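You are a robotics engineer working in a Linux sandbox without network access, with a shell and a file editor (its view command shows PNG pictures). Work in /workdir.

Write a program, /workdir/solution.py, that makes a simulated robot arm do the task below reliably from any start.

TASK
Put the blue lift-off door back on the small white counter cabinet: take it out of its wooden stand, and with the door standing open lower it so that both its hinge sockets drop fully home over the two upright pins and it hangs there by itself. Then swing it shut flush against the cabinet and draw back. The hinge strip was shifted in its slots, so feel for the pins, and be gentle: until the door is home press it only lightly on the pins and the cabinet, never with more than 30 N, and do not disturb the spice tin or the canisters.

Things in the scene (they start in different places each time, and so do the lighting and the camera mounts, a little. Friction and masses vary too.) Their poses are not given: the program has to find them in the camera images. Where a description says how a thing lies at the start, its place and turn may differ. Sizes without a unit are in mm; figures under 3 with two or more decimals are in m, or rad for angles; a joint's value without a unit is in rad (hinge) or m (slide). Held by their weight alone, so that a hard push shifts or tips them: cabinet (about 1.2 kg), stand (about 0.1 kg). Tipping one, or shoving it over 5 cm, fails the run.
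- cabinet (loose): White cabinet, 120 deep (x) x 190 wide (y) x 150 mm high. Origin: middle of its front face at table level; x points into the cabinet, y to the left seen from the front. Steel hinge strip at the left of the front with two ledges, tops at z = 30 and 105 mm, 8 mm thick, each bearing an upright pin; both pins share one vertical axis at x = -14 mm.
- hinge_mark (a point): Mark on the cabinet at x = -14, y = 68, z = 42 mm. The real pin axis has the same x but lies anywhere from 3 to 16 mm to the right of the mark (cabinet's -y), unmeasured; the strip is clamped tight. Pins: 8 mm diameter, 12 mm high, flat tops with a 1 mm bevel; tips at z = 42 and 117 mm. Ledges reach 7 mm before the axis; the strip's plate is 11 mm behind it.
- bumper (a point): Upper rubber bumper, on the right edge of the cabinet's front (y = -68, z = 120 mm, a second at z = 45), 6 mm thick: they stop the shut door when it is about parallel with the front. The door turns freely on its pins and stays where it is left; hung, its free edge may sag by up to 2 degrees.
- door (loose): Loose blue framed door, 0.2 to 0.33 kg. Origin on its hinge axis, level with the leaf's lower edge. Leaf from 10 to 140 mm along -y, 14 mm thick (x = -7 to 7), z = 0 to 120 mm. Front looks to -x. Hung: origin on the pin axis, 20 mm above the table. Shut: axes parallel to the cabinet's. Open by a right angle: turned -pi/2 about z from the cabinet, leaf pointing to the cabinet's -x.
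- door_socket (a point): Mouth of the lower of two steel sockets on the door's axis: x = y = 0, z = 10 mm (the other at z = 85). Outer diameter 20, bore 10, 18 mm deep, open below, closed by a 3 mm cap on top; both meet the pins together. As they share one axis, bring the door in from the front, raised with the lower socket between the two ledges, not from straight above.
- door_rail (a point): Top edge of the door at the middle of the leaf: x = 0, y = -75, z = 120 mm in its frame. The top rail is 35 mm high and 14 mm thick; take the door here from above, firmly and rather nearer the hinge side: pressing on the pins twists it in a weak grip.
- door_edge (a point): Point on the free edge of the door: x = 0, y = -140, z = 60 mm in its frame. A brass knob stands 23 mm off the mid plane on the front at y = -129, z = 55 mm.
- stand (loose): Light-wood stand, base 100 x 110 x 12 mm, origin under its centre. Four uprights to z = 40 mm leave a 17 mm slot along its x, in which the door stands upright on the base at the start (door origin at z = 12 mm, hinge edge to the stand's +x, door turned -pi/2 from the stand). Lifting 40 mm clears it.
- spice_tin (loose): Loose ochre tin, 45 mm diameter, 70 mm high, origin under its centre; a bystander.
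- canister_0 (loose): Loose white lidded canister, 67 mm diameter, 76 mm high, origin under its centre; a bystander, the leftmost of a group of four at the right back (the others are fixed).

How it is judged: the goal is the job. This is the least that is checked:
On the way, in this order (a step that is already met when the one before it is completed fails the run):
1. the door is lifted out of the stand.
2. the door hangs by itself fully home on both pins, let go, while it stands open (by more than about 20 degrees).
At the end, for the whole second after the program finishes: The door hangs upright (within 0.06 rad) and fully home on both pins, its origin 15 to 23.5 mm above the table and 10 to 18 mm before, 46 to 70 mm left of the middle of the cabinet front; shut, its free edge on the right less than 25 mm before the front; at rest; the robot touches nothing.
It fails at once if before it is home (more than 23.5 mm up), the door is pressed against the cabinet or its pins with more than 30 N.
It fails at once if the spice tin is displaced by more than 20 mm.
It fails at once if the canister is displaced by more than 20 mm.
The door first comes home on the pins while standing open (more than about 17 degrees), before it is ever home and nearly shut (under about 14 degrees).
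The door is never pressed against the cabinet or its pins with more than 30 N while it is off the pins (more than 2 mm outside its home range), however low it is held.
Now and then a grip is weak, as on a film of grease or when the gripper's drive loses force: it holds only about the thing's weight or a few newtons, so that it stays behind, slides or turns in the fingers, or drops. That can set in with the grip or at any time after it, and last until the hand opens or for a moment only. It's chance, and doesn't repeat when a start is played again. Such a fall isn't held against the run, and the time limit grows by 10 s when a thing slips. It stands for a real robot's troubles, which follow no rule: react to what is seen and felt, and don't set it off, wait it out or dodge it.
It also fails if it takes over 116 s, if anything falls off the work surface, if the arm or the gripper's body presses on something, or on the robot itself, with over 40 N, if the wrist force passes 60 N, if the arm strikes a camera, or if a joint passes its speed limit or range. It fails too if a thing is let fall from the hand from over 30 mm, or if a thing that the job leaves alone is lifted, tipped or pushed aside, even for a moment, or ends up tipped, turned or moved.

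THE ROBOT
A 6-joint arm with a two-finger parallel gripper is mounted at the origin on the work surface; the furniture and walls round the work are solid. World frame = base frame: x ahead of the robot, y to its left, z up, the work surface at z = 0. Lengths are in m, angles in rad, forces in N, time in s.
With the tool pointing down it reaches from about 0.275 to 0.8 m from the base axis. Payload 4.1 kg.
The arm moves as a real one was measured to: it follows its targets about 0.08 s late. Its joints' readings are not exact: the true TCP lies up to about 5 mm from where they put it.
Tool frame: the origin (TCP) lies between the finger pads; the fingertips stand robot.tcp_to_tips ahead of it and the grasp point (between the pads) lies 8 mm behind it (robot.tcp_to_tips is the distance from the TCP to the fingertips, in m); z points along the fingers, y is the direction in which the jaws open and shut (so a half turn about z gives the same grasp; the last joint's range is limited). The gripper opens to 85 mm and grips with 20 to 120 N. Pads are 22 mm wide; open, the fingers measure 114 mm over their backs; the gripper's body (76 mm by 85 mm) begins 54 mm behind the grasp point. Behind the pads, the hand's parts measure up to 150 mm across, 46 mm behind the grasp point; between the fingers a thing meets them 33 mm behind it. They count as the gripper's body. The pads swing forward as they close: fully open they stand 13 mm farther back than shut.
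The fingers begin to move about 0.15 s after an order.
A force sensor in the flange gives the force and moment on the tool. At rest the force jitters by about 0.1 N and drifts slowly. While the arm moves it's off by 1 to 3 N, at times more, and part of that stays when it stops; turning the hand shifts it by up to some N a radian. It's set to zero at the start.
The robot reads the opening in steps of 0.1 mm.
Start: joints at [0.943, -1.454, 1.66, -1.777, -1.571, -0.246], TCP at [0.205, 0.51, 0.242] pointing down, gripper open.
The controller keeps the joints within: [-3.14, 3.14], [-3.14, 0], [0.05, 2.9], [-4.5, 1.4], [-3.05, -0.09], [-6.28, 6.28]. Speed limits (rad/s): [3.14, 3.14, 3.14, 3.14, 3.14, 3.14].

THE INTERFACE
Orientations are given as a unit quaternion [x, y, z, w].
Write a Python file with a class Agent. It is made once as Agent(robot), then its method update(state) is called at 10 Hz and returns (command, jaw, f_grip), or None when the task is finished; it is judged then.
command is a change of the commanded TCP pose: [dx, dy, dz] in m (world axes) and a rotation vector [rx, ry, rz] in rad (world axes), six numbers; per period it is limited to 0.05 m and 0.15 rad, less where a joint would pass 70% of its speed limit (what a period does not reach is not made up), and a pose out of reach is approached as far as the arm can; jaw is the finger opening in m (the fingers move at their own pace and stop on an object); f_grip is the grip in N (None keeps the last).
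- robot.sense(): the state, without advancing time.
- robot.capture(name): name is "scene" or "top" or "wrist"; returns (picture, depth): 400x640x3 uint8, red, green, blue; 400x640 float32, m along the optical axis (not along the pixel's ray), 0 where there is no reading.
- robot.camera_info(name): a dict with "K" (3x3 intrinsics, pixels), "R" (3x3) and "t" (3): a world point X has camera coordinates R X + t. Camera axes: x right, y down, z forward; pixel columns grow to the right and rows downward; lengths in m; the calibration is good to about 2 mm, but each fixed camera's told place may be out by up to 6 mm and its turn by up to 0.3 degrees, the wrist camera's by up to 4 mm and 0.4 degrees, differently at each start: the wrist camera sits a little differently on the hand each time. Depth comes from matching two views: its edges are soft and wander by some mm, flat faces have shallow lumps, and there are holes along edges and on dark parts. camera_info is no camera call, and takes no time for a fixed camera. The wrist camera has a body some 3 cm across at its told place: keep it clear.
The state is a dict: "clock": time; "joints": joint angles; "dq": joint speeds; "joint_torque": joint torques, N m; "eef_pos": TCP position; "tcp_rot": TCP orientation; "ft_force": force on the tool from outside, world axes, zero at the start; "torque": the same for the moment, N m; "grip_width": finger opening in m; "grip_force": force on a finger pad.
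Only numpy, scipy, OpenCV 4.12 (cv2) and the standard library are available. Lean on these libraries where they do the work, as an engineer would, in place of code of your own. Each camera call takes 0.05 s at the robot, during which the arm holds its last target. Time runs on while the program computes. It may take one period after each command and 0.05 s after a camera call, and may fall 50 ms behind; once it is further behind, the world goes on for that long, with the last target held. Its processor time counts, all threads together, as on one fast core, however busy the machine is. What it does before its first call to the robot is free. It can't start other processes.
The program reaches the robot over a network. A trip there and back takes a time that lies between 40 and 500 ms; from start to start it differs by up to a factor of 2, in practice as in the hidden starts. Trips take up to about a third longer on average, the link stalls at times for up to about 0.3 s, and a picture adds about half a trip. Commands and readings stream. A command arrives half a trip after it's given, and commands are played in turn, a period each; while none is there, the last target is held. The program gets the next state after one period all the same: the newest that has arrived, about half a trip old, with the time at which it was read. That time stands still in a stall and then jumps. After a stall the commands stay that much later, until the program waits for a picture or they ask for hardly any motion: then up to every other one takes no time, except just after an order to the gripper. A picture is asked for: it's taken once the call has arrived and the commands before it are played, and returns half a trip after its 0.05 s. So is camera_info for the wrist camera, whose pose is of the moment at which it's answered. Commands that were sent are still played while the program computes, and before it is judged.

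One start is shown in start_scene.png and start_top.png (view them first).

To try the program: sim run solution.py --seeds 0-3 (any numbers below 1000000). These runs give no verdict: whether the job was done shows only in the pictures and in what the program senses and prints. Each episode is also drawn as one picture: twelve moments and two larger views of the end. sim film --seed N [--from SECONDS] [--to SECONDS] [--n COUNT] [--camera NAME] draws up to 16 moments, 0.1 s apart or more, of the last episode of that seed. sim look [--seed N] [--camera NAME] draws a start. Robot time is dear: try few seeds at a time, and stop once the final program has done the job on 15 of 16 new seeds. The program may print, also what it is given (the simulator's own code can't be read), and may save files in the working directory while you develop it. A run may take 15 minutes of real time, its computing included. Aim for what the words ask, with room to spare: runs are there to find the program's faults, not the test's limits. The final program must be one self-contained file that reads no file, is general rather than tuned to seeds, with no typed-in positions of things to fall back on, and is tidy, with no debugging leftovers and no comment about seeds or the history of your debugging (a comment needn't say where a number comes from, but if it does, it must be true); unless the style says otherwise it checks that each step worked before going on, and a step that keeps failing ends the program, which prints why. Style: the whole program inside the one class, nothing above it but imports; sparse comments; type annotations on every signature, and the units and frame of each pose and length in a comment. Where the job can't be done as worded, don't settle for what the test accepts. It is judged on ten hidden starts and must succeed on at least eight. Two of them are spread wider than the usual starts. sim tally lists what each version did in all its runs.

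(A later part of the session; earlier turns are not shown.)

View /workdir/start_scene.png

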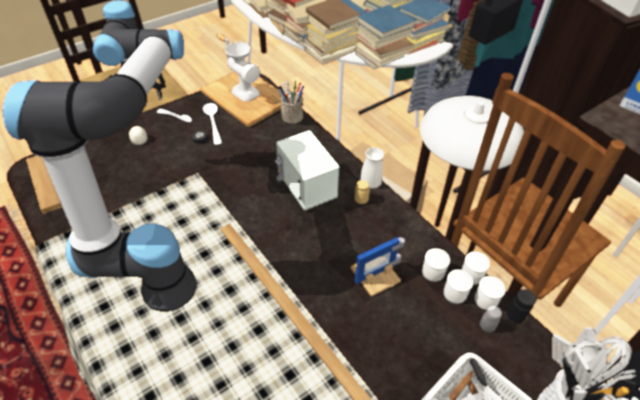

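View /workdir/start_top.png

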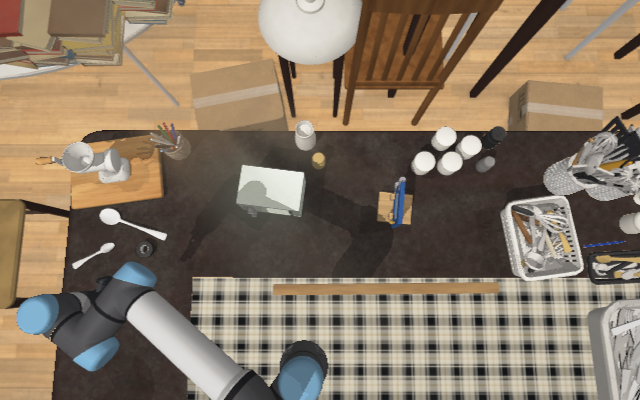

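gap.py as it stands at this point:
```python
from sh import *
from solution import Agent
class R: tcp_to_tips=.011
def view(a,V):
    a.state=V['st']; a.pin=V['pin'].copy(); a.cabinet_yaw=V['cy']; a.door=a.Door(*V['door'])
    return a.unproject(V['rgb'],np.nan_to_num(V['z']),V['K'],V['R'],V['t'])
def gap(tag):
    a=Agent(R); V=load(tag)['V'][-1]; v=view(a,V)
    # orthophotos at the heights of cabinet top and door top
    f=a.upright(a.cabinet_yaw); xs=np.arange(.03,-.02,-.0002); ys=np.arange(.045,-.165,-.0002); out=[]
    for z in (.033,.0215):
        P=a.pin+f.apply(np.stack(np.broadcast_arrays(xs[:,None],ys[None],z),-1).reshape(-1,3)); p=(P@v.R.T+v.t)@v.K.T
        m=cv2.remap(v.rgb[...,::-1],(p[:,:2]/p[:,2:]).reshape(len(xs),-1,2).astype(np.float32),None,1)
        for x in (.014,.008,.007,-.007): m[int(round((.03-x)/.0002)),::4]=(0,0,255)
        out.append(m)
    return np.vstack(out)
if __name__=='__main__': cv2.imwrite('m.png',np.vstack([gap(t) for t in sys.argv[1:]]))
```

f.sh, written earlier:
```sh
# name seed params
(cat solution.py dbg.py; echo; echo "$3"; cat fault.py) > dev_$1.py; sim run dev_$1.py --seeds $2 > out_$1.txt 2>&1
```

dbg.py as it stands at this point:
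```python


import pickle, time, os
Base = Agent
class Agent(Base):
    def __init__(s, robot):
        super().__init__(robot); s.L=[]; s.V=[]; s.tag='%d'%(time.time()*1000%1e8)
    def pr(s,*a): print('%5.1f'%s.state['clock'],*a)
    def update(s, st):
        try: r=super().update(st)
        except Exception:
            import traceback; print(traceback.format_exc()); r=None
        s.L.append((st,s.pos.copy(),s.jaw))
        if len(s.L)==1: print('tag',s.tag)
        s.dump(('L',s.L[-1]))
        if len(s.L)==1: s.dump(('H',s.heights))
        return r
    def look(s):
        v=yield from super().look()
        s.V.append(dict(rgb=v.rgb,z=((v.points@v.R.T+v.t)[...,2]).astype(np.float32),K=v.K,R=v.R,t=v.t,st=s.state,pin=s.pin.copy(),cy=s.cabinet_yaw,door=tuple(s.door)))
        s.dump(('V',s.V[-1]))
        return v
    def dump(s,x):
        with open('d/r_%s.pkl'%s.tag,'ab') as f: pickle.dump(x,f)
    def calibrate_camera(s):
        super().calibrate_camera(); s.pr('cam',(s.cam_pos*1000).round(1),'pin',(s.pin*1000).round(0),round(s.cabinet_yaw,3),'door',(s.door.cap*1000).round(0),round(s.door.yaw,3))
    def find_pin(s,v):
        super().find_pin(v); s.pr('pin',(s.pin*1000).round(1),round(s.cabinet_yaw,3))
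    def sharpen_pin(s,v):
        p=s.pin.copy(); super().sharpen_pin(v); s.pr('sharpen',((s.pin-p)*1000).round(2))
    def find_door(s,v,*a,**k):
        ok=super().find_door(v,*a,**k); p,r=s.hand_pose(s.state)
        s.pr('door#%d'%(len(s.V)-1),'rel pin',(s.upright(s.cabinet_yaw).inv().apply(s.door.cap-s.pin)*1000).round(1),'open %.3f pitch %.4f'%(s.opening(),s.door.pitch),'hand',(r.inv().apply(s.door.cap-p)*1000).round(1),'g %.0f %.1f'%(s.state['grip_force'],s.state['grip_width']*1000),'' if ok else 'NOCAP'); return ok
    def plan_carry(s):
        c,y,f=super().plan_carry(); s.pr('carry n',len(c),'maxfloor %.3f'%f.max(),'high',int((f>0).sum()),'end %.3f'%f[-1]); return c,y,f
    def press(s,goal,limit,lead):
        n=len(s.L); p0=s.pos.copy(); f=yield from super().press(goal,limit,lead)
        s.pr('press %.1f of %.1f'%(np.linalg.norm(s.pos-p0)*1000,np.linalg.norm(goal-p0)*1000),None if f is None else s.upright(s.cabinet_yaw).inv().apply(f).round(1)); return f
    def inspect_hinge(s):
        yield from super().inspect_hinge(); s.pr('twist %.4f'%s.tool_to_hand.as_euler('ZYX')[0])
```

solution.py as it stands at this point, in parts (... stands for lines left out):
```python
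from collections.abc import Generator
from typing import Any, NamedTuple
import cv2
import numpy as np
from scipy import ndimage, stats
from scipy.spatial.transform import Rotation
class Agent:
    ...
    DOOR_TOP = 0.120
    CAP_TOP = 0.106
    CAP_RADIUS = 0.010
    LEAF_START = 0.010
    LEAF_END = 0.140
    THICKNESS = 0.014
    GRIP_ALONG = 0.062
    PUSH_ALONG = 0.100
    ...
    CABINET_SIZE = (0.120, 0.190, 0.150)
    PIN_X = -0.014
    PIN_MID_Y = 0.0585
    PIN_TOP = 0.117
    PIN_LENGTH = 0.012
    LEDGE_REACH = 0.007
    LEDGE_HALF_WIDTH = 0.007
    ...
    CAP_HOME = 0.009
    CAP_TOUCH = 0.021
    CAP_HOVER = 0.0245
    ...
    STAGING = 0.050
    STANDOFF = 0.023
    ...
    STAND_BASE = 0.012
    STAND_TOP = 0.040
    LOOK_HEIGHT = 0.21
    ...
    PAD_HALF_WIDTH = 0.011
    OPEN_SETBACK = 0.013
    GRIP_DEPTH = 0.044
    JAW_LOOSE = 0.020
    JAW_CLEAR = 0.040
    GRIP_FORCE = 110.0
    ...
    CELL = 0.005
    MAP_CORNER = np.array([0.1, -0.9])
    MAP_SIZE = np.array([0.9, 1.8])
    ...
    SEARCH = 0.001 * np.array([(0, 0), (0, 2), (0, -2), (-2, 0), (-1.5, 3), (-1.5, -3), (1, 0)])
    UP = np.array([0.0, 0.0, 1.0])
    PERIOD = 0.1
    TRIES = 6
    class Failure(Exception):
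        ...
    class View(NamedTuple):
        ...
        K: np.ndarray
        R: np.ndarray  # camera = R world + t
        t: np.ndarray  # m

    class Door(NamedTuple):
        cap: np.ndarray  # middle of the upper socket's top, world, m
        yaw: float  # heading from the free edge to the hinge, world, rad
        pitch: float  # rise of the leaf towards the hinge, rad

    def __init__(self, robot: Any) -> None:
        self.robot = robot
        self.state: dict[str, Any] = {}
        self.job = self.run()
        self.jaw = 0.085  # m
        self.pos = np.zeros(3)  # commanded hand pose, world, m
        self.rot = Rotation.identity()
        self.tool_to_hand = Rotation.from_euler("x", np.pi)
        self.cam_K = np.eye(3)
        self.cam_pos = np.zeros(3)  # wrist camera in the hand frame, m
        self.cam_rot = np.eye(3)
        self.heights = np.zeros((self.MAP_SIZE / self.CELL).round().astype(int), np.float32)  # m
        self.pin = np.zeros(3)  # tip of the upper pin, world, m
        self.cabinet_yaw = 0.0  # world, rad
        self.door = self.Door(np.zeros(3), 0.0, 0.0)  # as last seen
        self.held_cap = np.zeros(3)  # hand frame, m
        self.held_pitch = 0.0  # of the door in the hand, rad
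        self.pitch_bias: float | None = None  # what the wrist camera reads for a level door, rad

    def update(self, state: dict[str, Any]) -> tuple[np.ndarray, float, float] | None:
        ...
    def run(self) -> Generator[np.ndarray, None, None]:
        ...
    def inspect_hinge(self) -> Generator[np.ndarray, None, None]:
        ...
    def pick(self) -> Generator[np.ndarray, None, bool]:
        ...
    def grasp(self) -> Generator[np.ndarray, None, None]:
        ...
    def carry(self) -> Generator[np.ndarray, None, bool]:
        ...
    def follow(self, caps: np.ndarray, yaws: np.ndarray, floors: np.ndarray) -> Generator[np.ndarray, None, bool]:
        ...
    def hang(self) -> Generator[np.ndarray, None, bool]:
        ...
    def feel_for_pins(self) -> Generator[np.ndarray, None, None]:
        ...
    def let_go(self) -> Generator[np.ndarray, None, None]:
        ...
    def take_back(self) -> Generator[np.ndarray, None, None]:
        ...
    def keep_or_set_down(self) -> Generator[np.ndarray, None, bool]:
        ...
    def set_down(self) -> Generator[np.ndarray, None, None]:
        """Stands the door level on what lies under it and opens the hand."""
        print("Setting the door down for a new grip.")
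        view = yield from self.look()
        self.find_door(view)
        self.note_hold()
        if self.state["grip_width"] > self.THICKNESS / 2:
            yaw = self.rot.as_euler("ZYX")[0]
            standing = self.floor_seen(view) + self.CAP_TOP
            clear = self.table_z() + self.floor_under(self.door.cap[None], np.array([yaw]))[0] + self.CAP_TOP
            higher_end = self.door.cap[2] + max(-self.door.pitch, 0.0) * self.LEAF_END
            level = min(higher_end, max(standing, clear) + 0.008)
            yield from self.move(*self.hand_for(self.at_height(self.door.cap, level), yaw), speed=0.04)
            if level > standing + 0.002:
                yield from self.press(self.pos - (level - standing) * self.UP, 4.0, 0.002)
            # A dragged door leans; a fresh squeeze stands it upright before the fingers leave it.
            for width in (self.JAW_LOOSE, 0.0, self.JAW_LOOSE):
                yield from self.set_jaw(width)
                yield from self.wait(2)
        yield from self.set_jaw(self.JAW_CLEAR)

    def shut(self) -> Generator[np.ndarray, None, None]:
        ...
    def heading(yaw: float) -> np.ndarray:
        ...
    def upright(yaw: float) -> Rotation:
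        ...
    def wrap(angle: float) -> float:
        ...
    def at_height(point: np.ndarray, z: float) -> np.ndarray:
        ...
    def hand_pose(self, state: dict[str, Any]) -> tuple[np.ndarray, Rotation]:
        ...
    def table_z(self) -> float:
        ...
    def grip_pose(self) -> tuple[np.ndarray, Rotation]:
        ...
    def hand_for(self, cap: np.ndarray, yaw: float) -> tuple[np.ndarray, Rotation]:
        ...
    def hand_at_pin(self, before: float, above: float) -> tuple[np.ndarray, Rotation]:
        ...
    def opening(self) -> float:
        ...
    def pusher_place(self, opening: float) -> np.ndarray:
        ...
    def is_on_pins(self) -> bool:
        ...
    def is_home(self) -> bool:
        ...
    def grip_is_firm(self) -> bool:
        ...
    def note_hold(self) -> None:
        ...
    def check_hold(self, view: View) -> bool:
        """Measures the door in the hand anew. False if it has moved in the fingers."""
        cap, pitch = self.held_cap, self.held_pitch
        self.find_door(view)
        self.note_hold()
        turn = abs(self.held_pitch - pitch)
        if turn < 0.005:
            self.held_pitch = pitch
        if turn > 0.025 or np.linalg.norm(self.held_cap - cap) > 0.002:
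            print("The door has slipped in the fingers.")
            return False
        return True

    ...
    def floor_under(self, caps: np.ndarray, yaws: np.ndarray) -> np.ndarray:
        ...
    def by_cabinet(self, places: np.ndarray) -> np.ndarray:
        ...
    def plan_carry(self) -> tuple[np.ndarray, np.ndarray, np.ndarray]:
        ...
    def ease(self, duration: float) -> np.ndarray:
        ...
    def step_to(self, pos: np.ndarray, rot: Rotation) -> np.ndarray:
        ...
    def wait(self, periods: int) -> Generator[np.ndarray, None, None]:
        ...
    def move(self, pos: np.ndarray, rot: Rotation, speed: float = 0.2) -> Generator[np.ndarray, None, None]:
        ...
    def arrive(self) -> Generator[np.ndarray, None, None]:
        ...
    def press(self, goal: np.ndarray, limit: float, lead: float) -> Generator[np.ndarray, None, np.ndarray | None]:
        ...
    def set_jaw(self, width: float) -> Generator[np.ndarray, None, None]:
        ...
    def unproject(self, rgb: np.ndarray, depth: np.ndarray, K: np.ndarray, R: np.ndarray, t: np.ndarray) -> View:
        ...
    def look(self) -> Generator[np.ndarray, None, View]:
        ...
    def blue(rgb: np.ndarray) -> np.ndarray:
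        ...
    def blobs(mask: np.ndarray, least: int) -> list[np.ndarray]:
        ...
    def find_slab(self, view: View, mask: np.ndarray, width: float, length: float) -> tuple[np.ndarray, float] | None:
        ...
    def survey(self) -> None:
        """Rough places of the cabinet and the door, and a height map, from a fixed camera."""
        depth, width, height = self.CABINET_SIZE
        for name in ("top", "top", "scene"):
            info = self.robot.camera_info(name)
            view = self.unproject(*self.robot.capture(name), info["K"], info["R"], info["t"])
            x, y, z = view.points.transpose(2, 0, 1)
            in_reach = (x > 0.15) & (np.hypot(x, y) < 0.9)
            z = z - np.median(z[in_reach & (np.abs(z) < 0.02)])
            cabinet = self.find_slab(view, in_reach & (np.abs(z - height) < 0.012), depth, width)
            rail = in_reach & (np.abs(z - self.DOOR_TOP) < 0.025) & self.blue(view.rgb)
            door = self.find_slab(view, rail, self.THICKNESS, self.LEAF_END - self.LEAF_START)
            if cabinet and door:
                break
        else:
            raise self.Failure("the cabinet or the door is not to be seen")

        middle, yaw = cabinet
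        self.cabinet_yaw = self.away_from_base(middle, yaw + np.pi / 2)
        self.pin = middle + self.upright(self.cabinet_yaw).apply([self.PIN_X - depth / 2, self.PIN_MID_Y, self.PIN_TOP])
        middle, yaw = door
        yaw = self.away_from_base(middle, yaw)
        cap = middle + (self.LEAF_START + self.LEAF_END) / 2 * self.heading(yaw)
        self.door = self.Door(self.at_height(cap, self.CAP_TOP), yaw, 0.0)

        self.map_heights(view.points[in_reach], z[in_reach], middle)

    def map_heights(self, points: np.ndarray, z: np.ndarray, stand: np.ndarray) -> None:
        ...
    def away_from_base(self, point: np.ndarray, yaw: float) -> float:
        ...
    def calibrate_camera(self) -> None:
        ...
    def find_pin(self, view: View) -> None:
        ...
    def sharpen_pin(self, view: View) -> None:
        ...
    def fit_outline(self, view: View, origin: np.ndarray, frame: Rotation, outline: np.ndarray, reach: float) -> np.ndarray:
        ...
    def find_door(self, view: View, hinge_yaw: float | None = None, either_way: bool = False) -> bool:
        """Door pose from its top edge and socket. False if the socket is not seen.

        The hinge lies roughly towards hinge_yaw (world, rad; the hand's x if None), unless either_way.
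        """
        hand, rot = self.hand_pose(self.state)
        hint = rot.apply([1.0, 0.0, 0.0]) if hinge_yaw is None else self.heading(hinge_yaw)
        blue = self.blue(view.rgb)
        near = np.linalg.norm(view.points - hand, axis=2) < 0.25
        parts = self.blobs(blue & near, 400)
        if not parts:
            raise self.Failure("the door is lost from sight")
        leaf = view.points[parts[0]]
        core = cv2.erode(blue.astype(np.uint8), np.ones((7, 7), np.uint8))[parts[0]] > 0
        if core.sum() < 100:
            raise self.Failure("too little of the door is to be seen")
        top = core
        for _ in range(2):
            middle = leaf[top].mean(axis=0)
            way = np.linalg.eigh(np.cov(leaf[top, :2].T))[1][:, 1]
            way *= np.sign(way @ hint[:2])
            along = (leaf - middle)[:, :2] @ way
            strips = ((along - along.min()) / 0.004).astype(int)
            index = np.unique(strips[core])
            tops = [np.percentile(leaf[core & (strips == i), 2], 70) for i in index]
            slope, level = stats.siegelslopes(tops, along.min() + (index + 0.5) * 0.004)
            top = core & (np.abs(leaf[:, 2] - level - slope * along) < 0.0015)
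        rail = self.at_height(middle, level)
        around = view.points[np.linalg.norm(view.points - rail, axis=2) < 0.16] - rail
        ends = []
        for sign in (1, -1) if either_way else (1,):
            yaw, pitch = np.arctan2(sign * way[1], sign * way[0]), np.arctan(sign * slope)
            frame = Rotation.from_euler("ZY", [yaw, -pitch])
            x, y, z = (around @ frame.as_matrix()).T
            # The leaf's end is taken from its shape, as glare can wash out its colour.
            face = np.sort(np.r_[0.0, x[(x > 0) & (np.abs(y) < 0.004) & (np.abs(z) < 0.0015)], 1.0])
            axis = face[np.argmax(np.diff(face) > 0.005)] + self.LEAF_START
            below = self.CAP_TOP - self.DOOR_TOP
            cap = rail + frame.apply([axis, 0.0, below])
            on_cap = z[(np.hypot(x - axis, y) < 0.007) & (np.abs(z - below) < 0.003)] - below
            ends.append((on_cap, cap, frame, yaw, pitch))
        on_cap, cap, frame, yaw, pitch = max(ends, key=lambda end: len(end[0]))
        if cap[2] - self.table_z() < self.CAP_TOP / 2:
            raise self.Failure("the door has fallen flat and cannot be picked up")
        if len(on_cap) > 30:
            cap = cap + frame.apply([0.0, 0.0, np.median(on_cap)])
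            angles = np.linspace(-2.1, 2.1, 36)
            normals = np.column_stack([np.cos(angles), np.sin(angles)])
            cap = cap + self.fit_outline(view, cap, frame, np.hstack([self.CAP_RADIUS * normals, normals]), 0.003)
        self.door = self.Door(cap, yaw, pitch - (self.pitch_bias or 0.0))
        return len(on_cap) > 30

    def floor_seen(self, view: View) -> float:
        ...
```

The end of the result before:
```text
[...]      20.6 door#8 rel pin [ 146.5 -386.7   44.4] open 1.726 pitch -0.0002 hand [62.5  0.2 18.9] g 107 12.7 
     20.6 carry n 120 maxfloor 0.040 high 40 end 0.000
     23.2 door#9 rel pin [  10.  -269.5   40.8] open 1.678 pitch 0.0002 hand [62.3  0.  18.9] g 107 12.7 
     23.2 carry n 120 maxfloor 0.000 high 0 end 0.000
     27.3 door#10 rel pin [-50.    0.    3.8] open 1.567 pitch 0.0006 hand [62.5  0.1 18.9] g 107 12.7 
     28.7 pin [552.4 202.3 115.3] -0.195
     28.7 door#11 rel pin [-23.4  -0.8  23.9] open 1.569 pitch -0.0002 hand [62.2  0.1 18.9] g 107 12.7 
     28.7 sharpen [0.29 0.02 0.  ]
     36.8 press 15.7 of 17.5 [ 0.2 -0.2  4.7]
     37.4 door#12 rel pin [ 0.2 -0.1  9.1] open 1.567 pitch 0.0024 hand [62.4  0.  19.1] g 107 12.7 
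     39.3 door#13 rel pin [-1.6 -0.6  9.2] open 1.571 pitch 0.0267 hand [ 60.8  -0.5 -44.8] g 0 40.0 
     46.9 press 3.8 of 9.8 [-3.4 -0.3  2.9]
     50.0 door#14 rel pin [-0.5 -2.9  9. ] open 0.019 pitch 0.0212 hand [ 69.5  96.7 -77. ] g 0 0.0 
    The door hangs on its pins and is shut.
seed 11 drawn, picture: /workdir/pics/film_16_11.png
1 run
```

```bash
cd /workdir; sim film --seed 7 --from 21 --to 28.5 --n 9 --camera wrist; python3 - <<'E'
from gap import *
for tag,ids in (('15880389',(2,3,4,5,6,7)),('15622846',(5,6,7,8)),('15880475',(3,4,8,9,10,16)),('15880621',(3,4,5,9))):
  o=load(tag)
  for i in ids:
    a=Agent(R); v=view(a,o['V'][i]); a.find_door(v)
    f=Ro=__import__('scipy.spatial.transform').spatial.transform.Rotation.from_euler('ZY',[a.door.yaw,-a.door.pitch])
    b=a.blue(v.rgb); core=cv2.erode(b.astype(np.uint8),np.ones((7,7),np.uint8))>0
    x,y,z=f.inv().apply(v.points[core&np.isfinite(v.points[...,0])]-a.door.cap).T
    m=(abs(z-.014)<.0025)&(abs(y)<.012)&(x<-.015)&(x>-.13); yc=np.median(y[m]); m&=abs(y-yc)<.004
    r=np.linalg.lstsq(np.c_[x[m],y[m],np.ones(m.sum())],z[m],rcond=None)[0][1]
    low=(z<-.02)&(abs(y)<.06)&(x<0)&(x>-.14)
    print(tag,i,'roll %.3f'%r,m.sum(),'low',low.sum(), np.round(np.median((y[low]-yc-np.sign(y[low]-yc)*.007)/(.014-z[low])),3) if low.sum()>30 else '')
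E
```

View /workdir/pics/part_3_7.png

```text
picture: /workdir/pics/part_3_7.png
15880389 2 roll 0.006 1591 low 0 
15880389 3 roll 0.011 3462 low 0 
15880389 4 roll 0.010 3469 low 0 
15880389 5 roll -0.001 3418 low 0 
15880389 6 roll 0.346 2886 low 1020 0.333
15880389 7 roll 0.345 2891 low 1022 0.333
15622846 5 roll 0.389 2654 low 1816 0.44
15622846 6 roll 0.382 2645 low 1814 0.439
15622846 7 roll 0.348 2472 low 1238 0.334
15622846 8 roll 0.292 2312 low 922 0.256
15880475 3 roll -0.010 3194 low 0 
15880475 4 roll -0.002 3169 low 0 
15880475 8 roll -0.009 2162 low 0 
15880475 9 roll -0.012 2160 low 0 
15880475 10 roll -0.004 1412 low 0 
15880475 16 roll -0.002 2264 low 0 
15880621 3 roll -0.005 3276 low 0 
15880621 4 roll -0.003 2849 low 0 
15880621 5 roll 0.003 2845 low 0 
15880621 9 roll -0.004 3242 low 0
```

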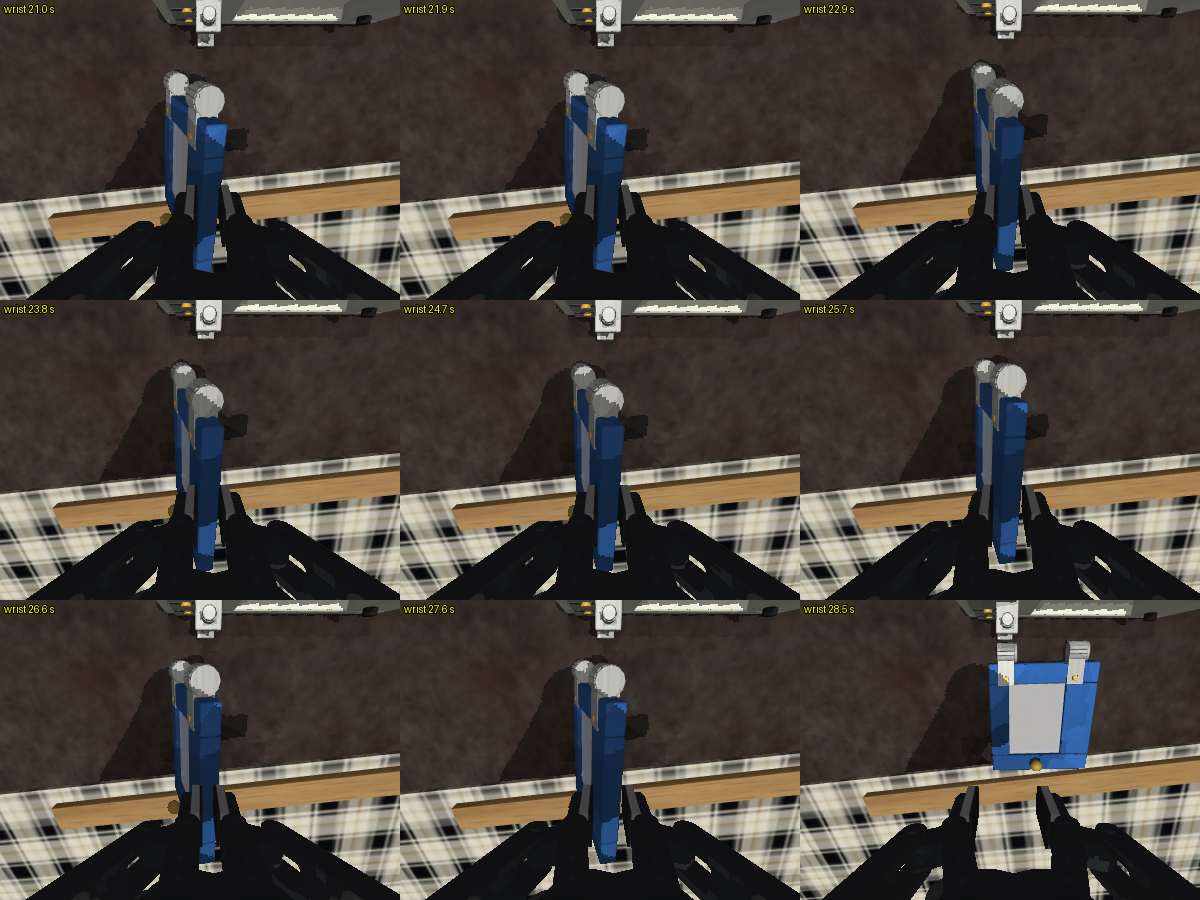

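```bash
cd /workdir; python3 - <<'E'
s=open('solution.py').read()
def rep(a,b):
    global s
    assert s.count(a)==1,(s.count(a),a)
    s=s.replace(a,b)
a=s.index('            # A dragged door leans'); b=s.index('    def shut(')
s=s[:a]+'''            yield from self.set_jaw(self.JAW_LOOSE)
            # A dragged door leans: bring its top back over its foot before the fingers leave it.
            for _ in range(3):
                self.find_door((yield from self.look()))
                if abs(self.door.lean) < 0.04:
                    break
                to_foot = self.DOOR_TOP * np.sin(self.door.lean) * self.heading(self.door.yaw + np.pi / 2)
                yield from self.move(self.pos + to_foot, self.rot, speed=0.03)
        yield from self.set_jaw(self.JAW_CLEAR)

'''+s[b:]
rep('''        pitch: float  # rise of the leaf towards the hinge, rad
''','''        pitch: float = 0.0  # rise of the leaf towards the hinge, rad
        lean: float = 0.0  # of its top to the right of the heading, rad
''')
rep("self.Door(np.zeros(3), 0.0, 0.0)","self.Door(np.zeros(3), 0.0)")
rep("self.CAP_TOP), yaw, 0.0)","self.CAP_TOP), yaw)")
rep('''        self.door = self.Door(cap, yaw, pitch - (self.pitch_bias or 0.0))
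''','''        _, y, z = frame.inv().apply(leaf[core] - rail).T
        middle_strip = (np.abs(y) < 0.004) & (np.abs(z) < 0.003)
        lean = np.arctan(np.polyfit(y[middle_strip], z[middle_strip], 1)[0])
        self.door = self.Door(cap, yaw, pitch - (self.pitch_bias or 0.0), lean)
''')
rep("if turn > 0.025 or np","if turn > 0.025 or abs(self.door.lean) > 0.06 or np")
open('solution.py','w').write(s)
d=open('dbg.py').read()
d=d.replace("'open %.3f pitch %.4f'%(s.opening(),s.door.pitch)","'open %.3f pitch %.4f lean %.3f'%(s.opening(),s.door.pitch,s.door.lean)")
open('dbg.py','w').write(d)
E
sh f.sh a 6 "PHASE='carry1';DELAY=7;LENGTH=999;HIDDEN=False" &
sh f.sh b 7 "PHASE='carry2';DELAY=20;LENGTH=999;HIDDEN=True" &
sh f.sh c 12 "PHASE='offset';OFF=(-1,-4,0);HIDDEN=False" &
sh f.sh d 13 "PHASE='approach';DELAY=8;LENGTH=1;HIDDEN=False" &
wait; tail -n 100 out_[abcd].txt
```

```text
==> out_a.txt <==
seed 6: ran (18.36 s)
  peaks (forces smoothed over 0.04 s; joint_speed as a share of its limit): {'wrist_N': 3.95, 'joint_speed': 0.17}
  printed:
      0.0 cam [ 81.9   7.7 126.9] pin [607. 255. 117.] -0.043 door [ 566. -293.  106.] -0.318
    tag 16018273
      4.0 pin [609.2 254.8 118.5] -0.083
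      5.6 pin [612.3 252.9 119.2] -0.079
      5.6 twist -0.0304
      9.0 door#2 rel pin [ -18.4 -543.7    1. ] open 1.814 pitch 0.0061 lean 0.001 hand [ 60.1   5.2 -89.8] g 0 40.0 
     11.7 door#3 rel pin [ -17.9 -543.7    0.7] open 1.811 pitch 0.0061 lean -0.006 hand [62.4  0.1 18.4] g 107 12.7 
     13.2 door#4 rel pin [ -18.  -543.6   43.4] open 1.809 pitch -0.0013 lean -0.006 hand [62.4  0.1 18.5] g 107 12.7 
     13.2 carry n 120 maxfloor 0.040 high 32 end 0.000
     13.9 FAULT on
    The grip has weakened.
    Setting the door down for a new grip.
     15.2 door#5 rel pin [  -1.6 -372.5  -39.4] open 1.721 pitch 0.0192 lean 0.551 hand [ 70.1  75.8 -62. ] g 0 14.0 
     15.5 FAULT off
    Stopped: the door has fallen flat and cannot be picked up
seed 6 drawn, picture: /workdir/pics/film_22_6.png
1 run

==> out_b.txt <==
seed 7: ran (67.31 s, 0.44 s of it while the program computed)
  peaks (forces smoothed over 0.04 s; joint_speed as a share of its limit): {'wrist_N': 14.25, 'joint_speed': 0.27}
  printed:
      0.0 cam [ 82.    5.3 126.9] pin [ 423. -115.  117.] -0.111 door [559. 251. 106.] -0.061
    tag 16018371
      5.2 pin [ 424.2 -114.8  116.4] -0.145
      6.8 pin [ 426.4 -116.9  116.1] -0.143
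      6.8 twist -0.0228
     10.1 door#2 rel pin [ 88.3 380.7   1.7] open 1.494 pitch 0.0024 lean 0.008 hand [ 61.    1.6 -92.2] g 0 40.0 
    The grip is weak: taking hold again.
     15.3 door#4 rel pin [ 89.4 381.1   1.5] open 1.488 pitch 0.0023 lean 0.003 hand [63.   0.2 18.6] g 107 12.7 
     16.8 door#5 rel pin [ 89.2 381.   44.3] open 1.479 pitch 0.0005 lean -0.001 hand [62.9  0.2 18.6] g 107 12.7 
     16.8 carry n 120 maxfloor 0.040 high 84 end 0.026
     19.1 door#6 rel pin [ 28.8 274.5  40.7] open 1.497 pitch -0.0006 lean -0.004 hand [63.   0.2 18.6] g 107 12.7 
     19.1 carry n 120 maxfloor 0.026 high 64 end 0.026
     21.1 FAULT on
     23.4 door#7 rel pin [-47.3  -0.3  -5.1] open 1.633 pitch 0.0817 lean 0.298 hand [ 64.9  -0.2 -14.5] g 45 14.2 
    The door has slipped in the fingers.
    Setting the door down for a new grip.
     24.3 door#8 rel pin [-47.4  -0.5  -5.3] open 1.634 pitch 0.0826 lean 0.306 hand [ 64.8  -0.4 -14.7] g 45 14.2 
     27.1 press 1.4 of 5.7 [ 4.  -1.5  5.1]
     27.1 FAULT off
     28.5 door#9 rel pin [-35.5  -2.2 -13.4] open 1.617 pitch -0.0009 lean 0.242 hand [ 77.2  -2.1 -20.5] g 0 20.0 
     30.6 door#10 rel pin [-34.8  25.7 -10.9] open 1.615 pitch 0.0010 lean 0.007 hand [ 76.4  -3.  -18. ] g 0 20.0 
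     33.0 door#11 rel pin [-34.8  25.5 -10.7] open 1.614 pitch 0.0008 lean -0.008 hand [  62.    -0.2 -104.6] g 0 40.0 
     36.0 door#12 rel pin [-34.2  25.5 -10.9] open 1.608 pitch 0.0001 lean 0.000 hand [62.5  0.  18.5] g 107 12.7 
     37.1 door#13 rel pin [-33.6  25.6   6.9] open 1.601 pitch 0.0012 lean 0.000 hand [63.1  0.1 18.6] g 107 12.7 
     38.7 door#14 rel pin [-50.3  -0.    6.8] open 1.565 pitch -0.0015 lean -0.007 hand [62.7  0.1 18.4] g 108 12.7 
     40.3 pin [ 425.4 -114.2  116.5] -0.121
     40.3 door#15 rel pin [-23.3  -1.   24.1] open 1.564 pitch 0.0009 lean -0.000 hand [62.5 -0.  18.5] g 107 12.7 
     40.3 sharpen [ 0.45 -0.43  0.  ]
     50.7 press 15.9 of 17.5 [-0.1  0.4  4.6]
     51.5 door#16 rel pin [-0.5  0.1  8.7] open 1.565 pitch 0.0037 lean 0.001 hand [62.   0.1 18.6] g 107 12.7 
     53.8 door#17 rel pin [-2.1  0.2  9. ] open 1.568 pitch 0.0283 lean 0.012 hand [ 60.4   0.1 -45. ] g 0 40.0 
     62.7 press 4.7 of 9.8 [-4.5  0.1  2. ]
     65.9 door#18 rel pin [-0.  -2.7  8.7] open 0.013 pitch 0.0198 lean 0.003 hand [ 69.   97.  -77.3] g 0 0.0 
    The door hangs on its pins and is shut.
seed 7 drawn, picture: /workdir/pics/film_19_7.png
1 run

==> out_c.txt <==
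seed 12: ran (54.49 s, 0.05 s of it while the program computed)
  peaks (forces smoothed over 0.04 s; joint_speed as a share of its limit): {'wrist_N': 6.68, 'joint_speed': 0.21}
  printed:
      0.0 cam [ 80.4   6.2 126.9] pin [ 625. -177.  117.] -0.126 door [518. 344. 106.] 0.14
    tag 16018896
      5.3 pin [ 629.8 -175.7  119. ] -0.171
      6.8 pin [ 632.9 -177.8  119.3] -0.171
      6.8 twist -0.0312
     10.5 door#2 rel pin [-184.6  491.9    0.9] open 1.332 pitch 0.0049 lean 0.005 hand [ 60.4  -5.9 -89.8] g 0 40.0 
     13.1 door#3 rel pin [-1.84e+02  4.92e+02  3.00e-01] open 1.331 pitch 0.0054 lean 0.002 hand [62.4 -0.1 18.2] g 107 12.7 
     14.4 door#4 rel pin [-184.2  492.    43.2] open 1.329 pitch 0.0007 lean -0.005 hand [62.4 -0.  18.3] g 107 12.7 
     14.4 carry n 120 maxfloor 0.040 high 33 end 0.000
     16.5 door#5 rel pin [-156.2  389.2   40.7] open 1.379 pitch 0.0001 lean 0.008 hand [62.4 -0.1 18.2] g 107 12.7 
     16.5 carry n 120 maxfloor 0.000 high 0 end 0.000
     21.5 door#6 rel pin [-50.3   0.2   3.8] open 1.570 pitch -0.0005 lean -0.003 hand [62.3 -0.  18.2] g 107 12.7 
     22.9 pin [ 631.2 -174.8  119.1] -0.138
     22.9 door#7 rel pin [-22.8  -0.5  24.4] open 1.572 pitch -0.0008 lean 0.006 hand [62.3 -0.  18.2] g 107 12.7 
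     22.9 sharpen [ 0.51 -0.35  0.  ]
     27.4 press 4.2 of 17.5 [-0.4  0.7  4.7]
     28.4 door#8 rel pin [ 0.2  0.1 22.1] open 1.570 pitch -0.0013 lean 0.010 hand [62.6  0.  18.2] g 107 12.7 
     31.7 press 2.4 of 15.3 [-1.8  0.   5. ]
     38.8 press 12.0 of 13.5 [-2.   0.   4.9]
     39.5 door#9 rel pin [-0.7  2.2  8.7] open 1.568 pitch 0.0038 lean 0.007 hand [62.2  0.  18.3] g 107 12.7 
     41.5 door#10 rel pin [-1.5  3.3  9.1] open 1.562 pitch 0.0303 lean 0.010 hand [ 61.5   1.3 -45.2] g 0 40.0 
     50.1 press 5.2 of 9.8 [-2.7  0.2  2.1]
     53.1 door#11 rel pin [0.6 0.3 9.4] open 0.005 pitch 0.0242 lean -0.002 hand [ 69.1  99.9 -76.6] g 0 0.0 
    The door hangs on its pins and is shut.
seed 12 drawn, picture: /workdir/pics/film_20_12.png
1 run

==> out_d.txt <==
seed 13: ran (42.98 s, 0.05 s of it while the program computed)
  peaks (forces smoothed over 0.04 s; joint_speed as a share of its limit): {'wrist_N': 10.02, 'joint_speed': 0.22}
  printed:
      0.0 cam [ 81.8   8.4 126.9] pin [536. -99. 117.] -0.135 door [603. 223. 106.] -0.12
    tag 16018467
      5.2 pin [ 532.2 -101.7  118.8] -0.135
      6.8 pin [ 535.3 -104.8  118.3] -0.135
      6.8 twist -0.0323
      9.7 door#2 rel pin [ 33.9 330.4   1.5] open 1.575 pitch 0.0083 lean -0.001 hand [ 60.2  -0.7 -90.2] g 0 40.0 
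     12.5 door#3 rel pin [ 34.  330.5   1. ] open 1.572 pitch 0.0102 lean -0.003 hand [62.   0.  18.3] g 107 12.7 
     14.1 door#4 rel pin [ 33.9 330.5  43.7] open 1.569 pitch -0.0002 lean -0.003 hand [62.   0.  18.3] g 107 12.7 
     14.1 carry n 120 maxfloor 0.040 high 41 end 0.000
     16.2 door#5 rel pin [  8.8 232.3  40.7] open 1.569 pitch -0.0009 lean -0.001 hand [62.   0.1 18.3] g 107 12.7 
     16.2 carry n 120 maxfloor 0.000 high 0 end 0.000
     20.1 door#6 rel pin [-50.1   0.    3.9] open 1.569 pitch 0.0002 lean -0.010 hand [62.   0.  18.4] g 107 12.7 
     21.5 pin [ 533.3 -100.9  118.3] -0.1
     21.5 door#7 rel pin [-23.6  -1.1  24.2] open 1.571 pitch -0.0028 lean -0.008 hand [60.9  0.  18.4] g 107 12.7 
     21.5 sharpen [ 0.47 -0.32  0.  ]
     22.4 FAULT on
     22.6 FAULT off
     25.6 press 2.3 of 17.5 [0.1 1.1 4.7]
     26.6 door#8 rel pin [-0.6 -0.1 10.9] open 1.567 pitch 0.0238 lean -0.004 hand [60.5 -0.1  5.4] g 108 12.3 
    The door has slipped in the fingers.
     27.4 door#9 rel pin [-0.4 -0.  11. ] open 1.566 pitch 0.0251 lean -0.006 hand [60.7 -0.   5.5] g 108 12.3 
     29.7 door#10 rel pin [-0.5  0.1  9.3] open 1.568 pitch 0.0282 lean -0.014 hand [ 60.3   0.2 -60.5] g 0 40.0 
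     38.3 press 4.9 of 9.8 [-3.5  0.3  0.9]
     41.5 door#11 rel pin [ 1.7 -3.   8.8] open 0.021 pitch 0.0127 lean -0.016 hand [ 70.6  96.6 -77.1] g 0 0.0 
    The door hangs on its pins and is shut.
seed 13 drawn, picture: /workdir/pics/film_21_13.png
1 run
```

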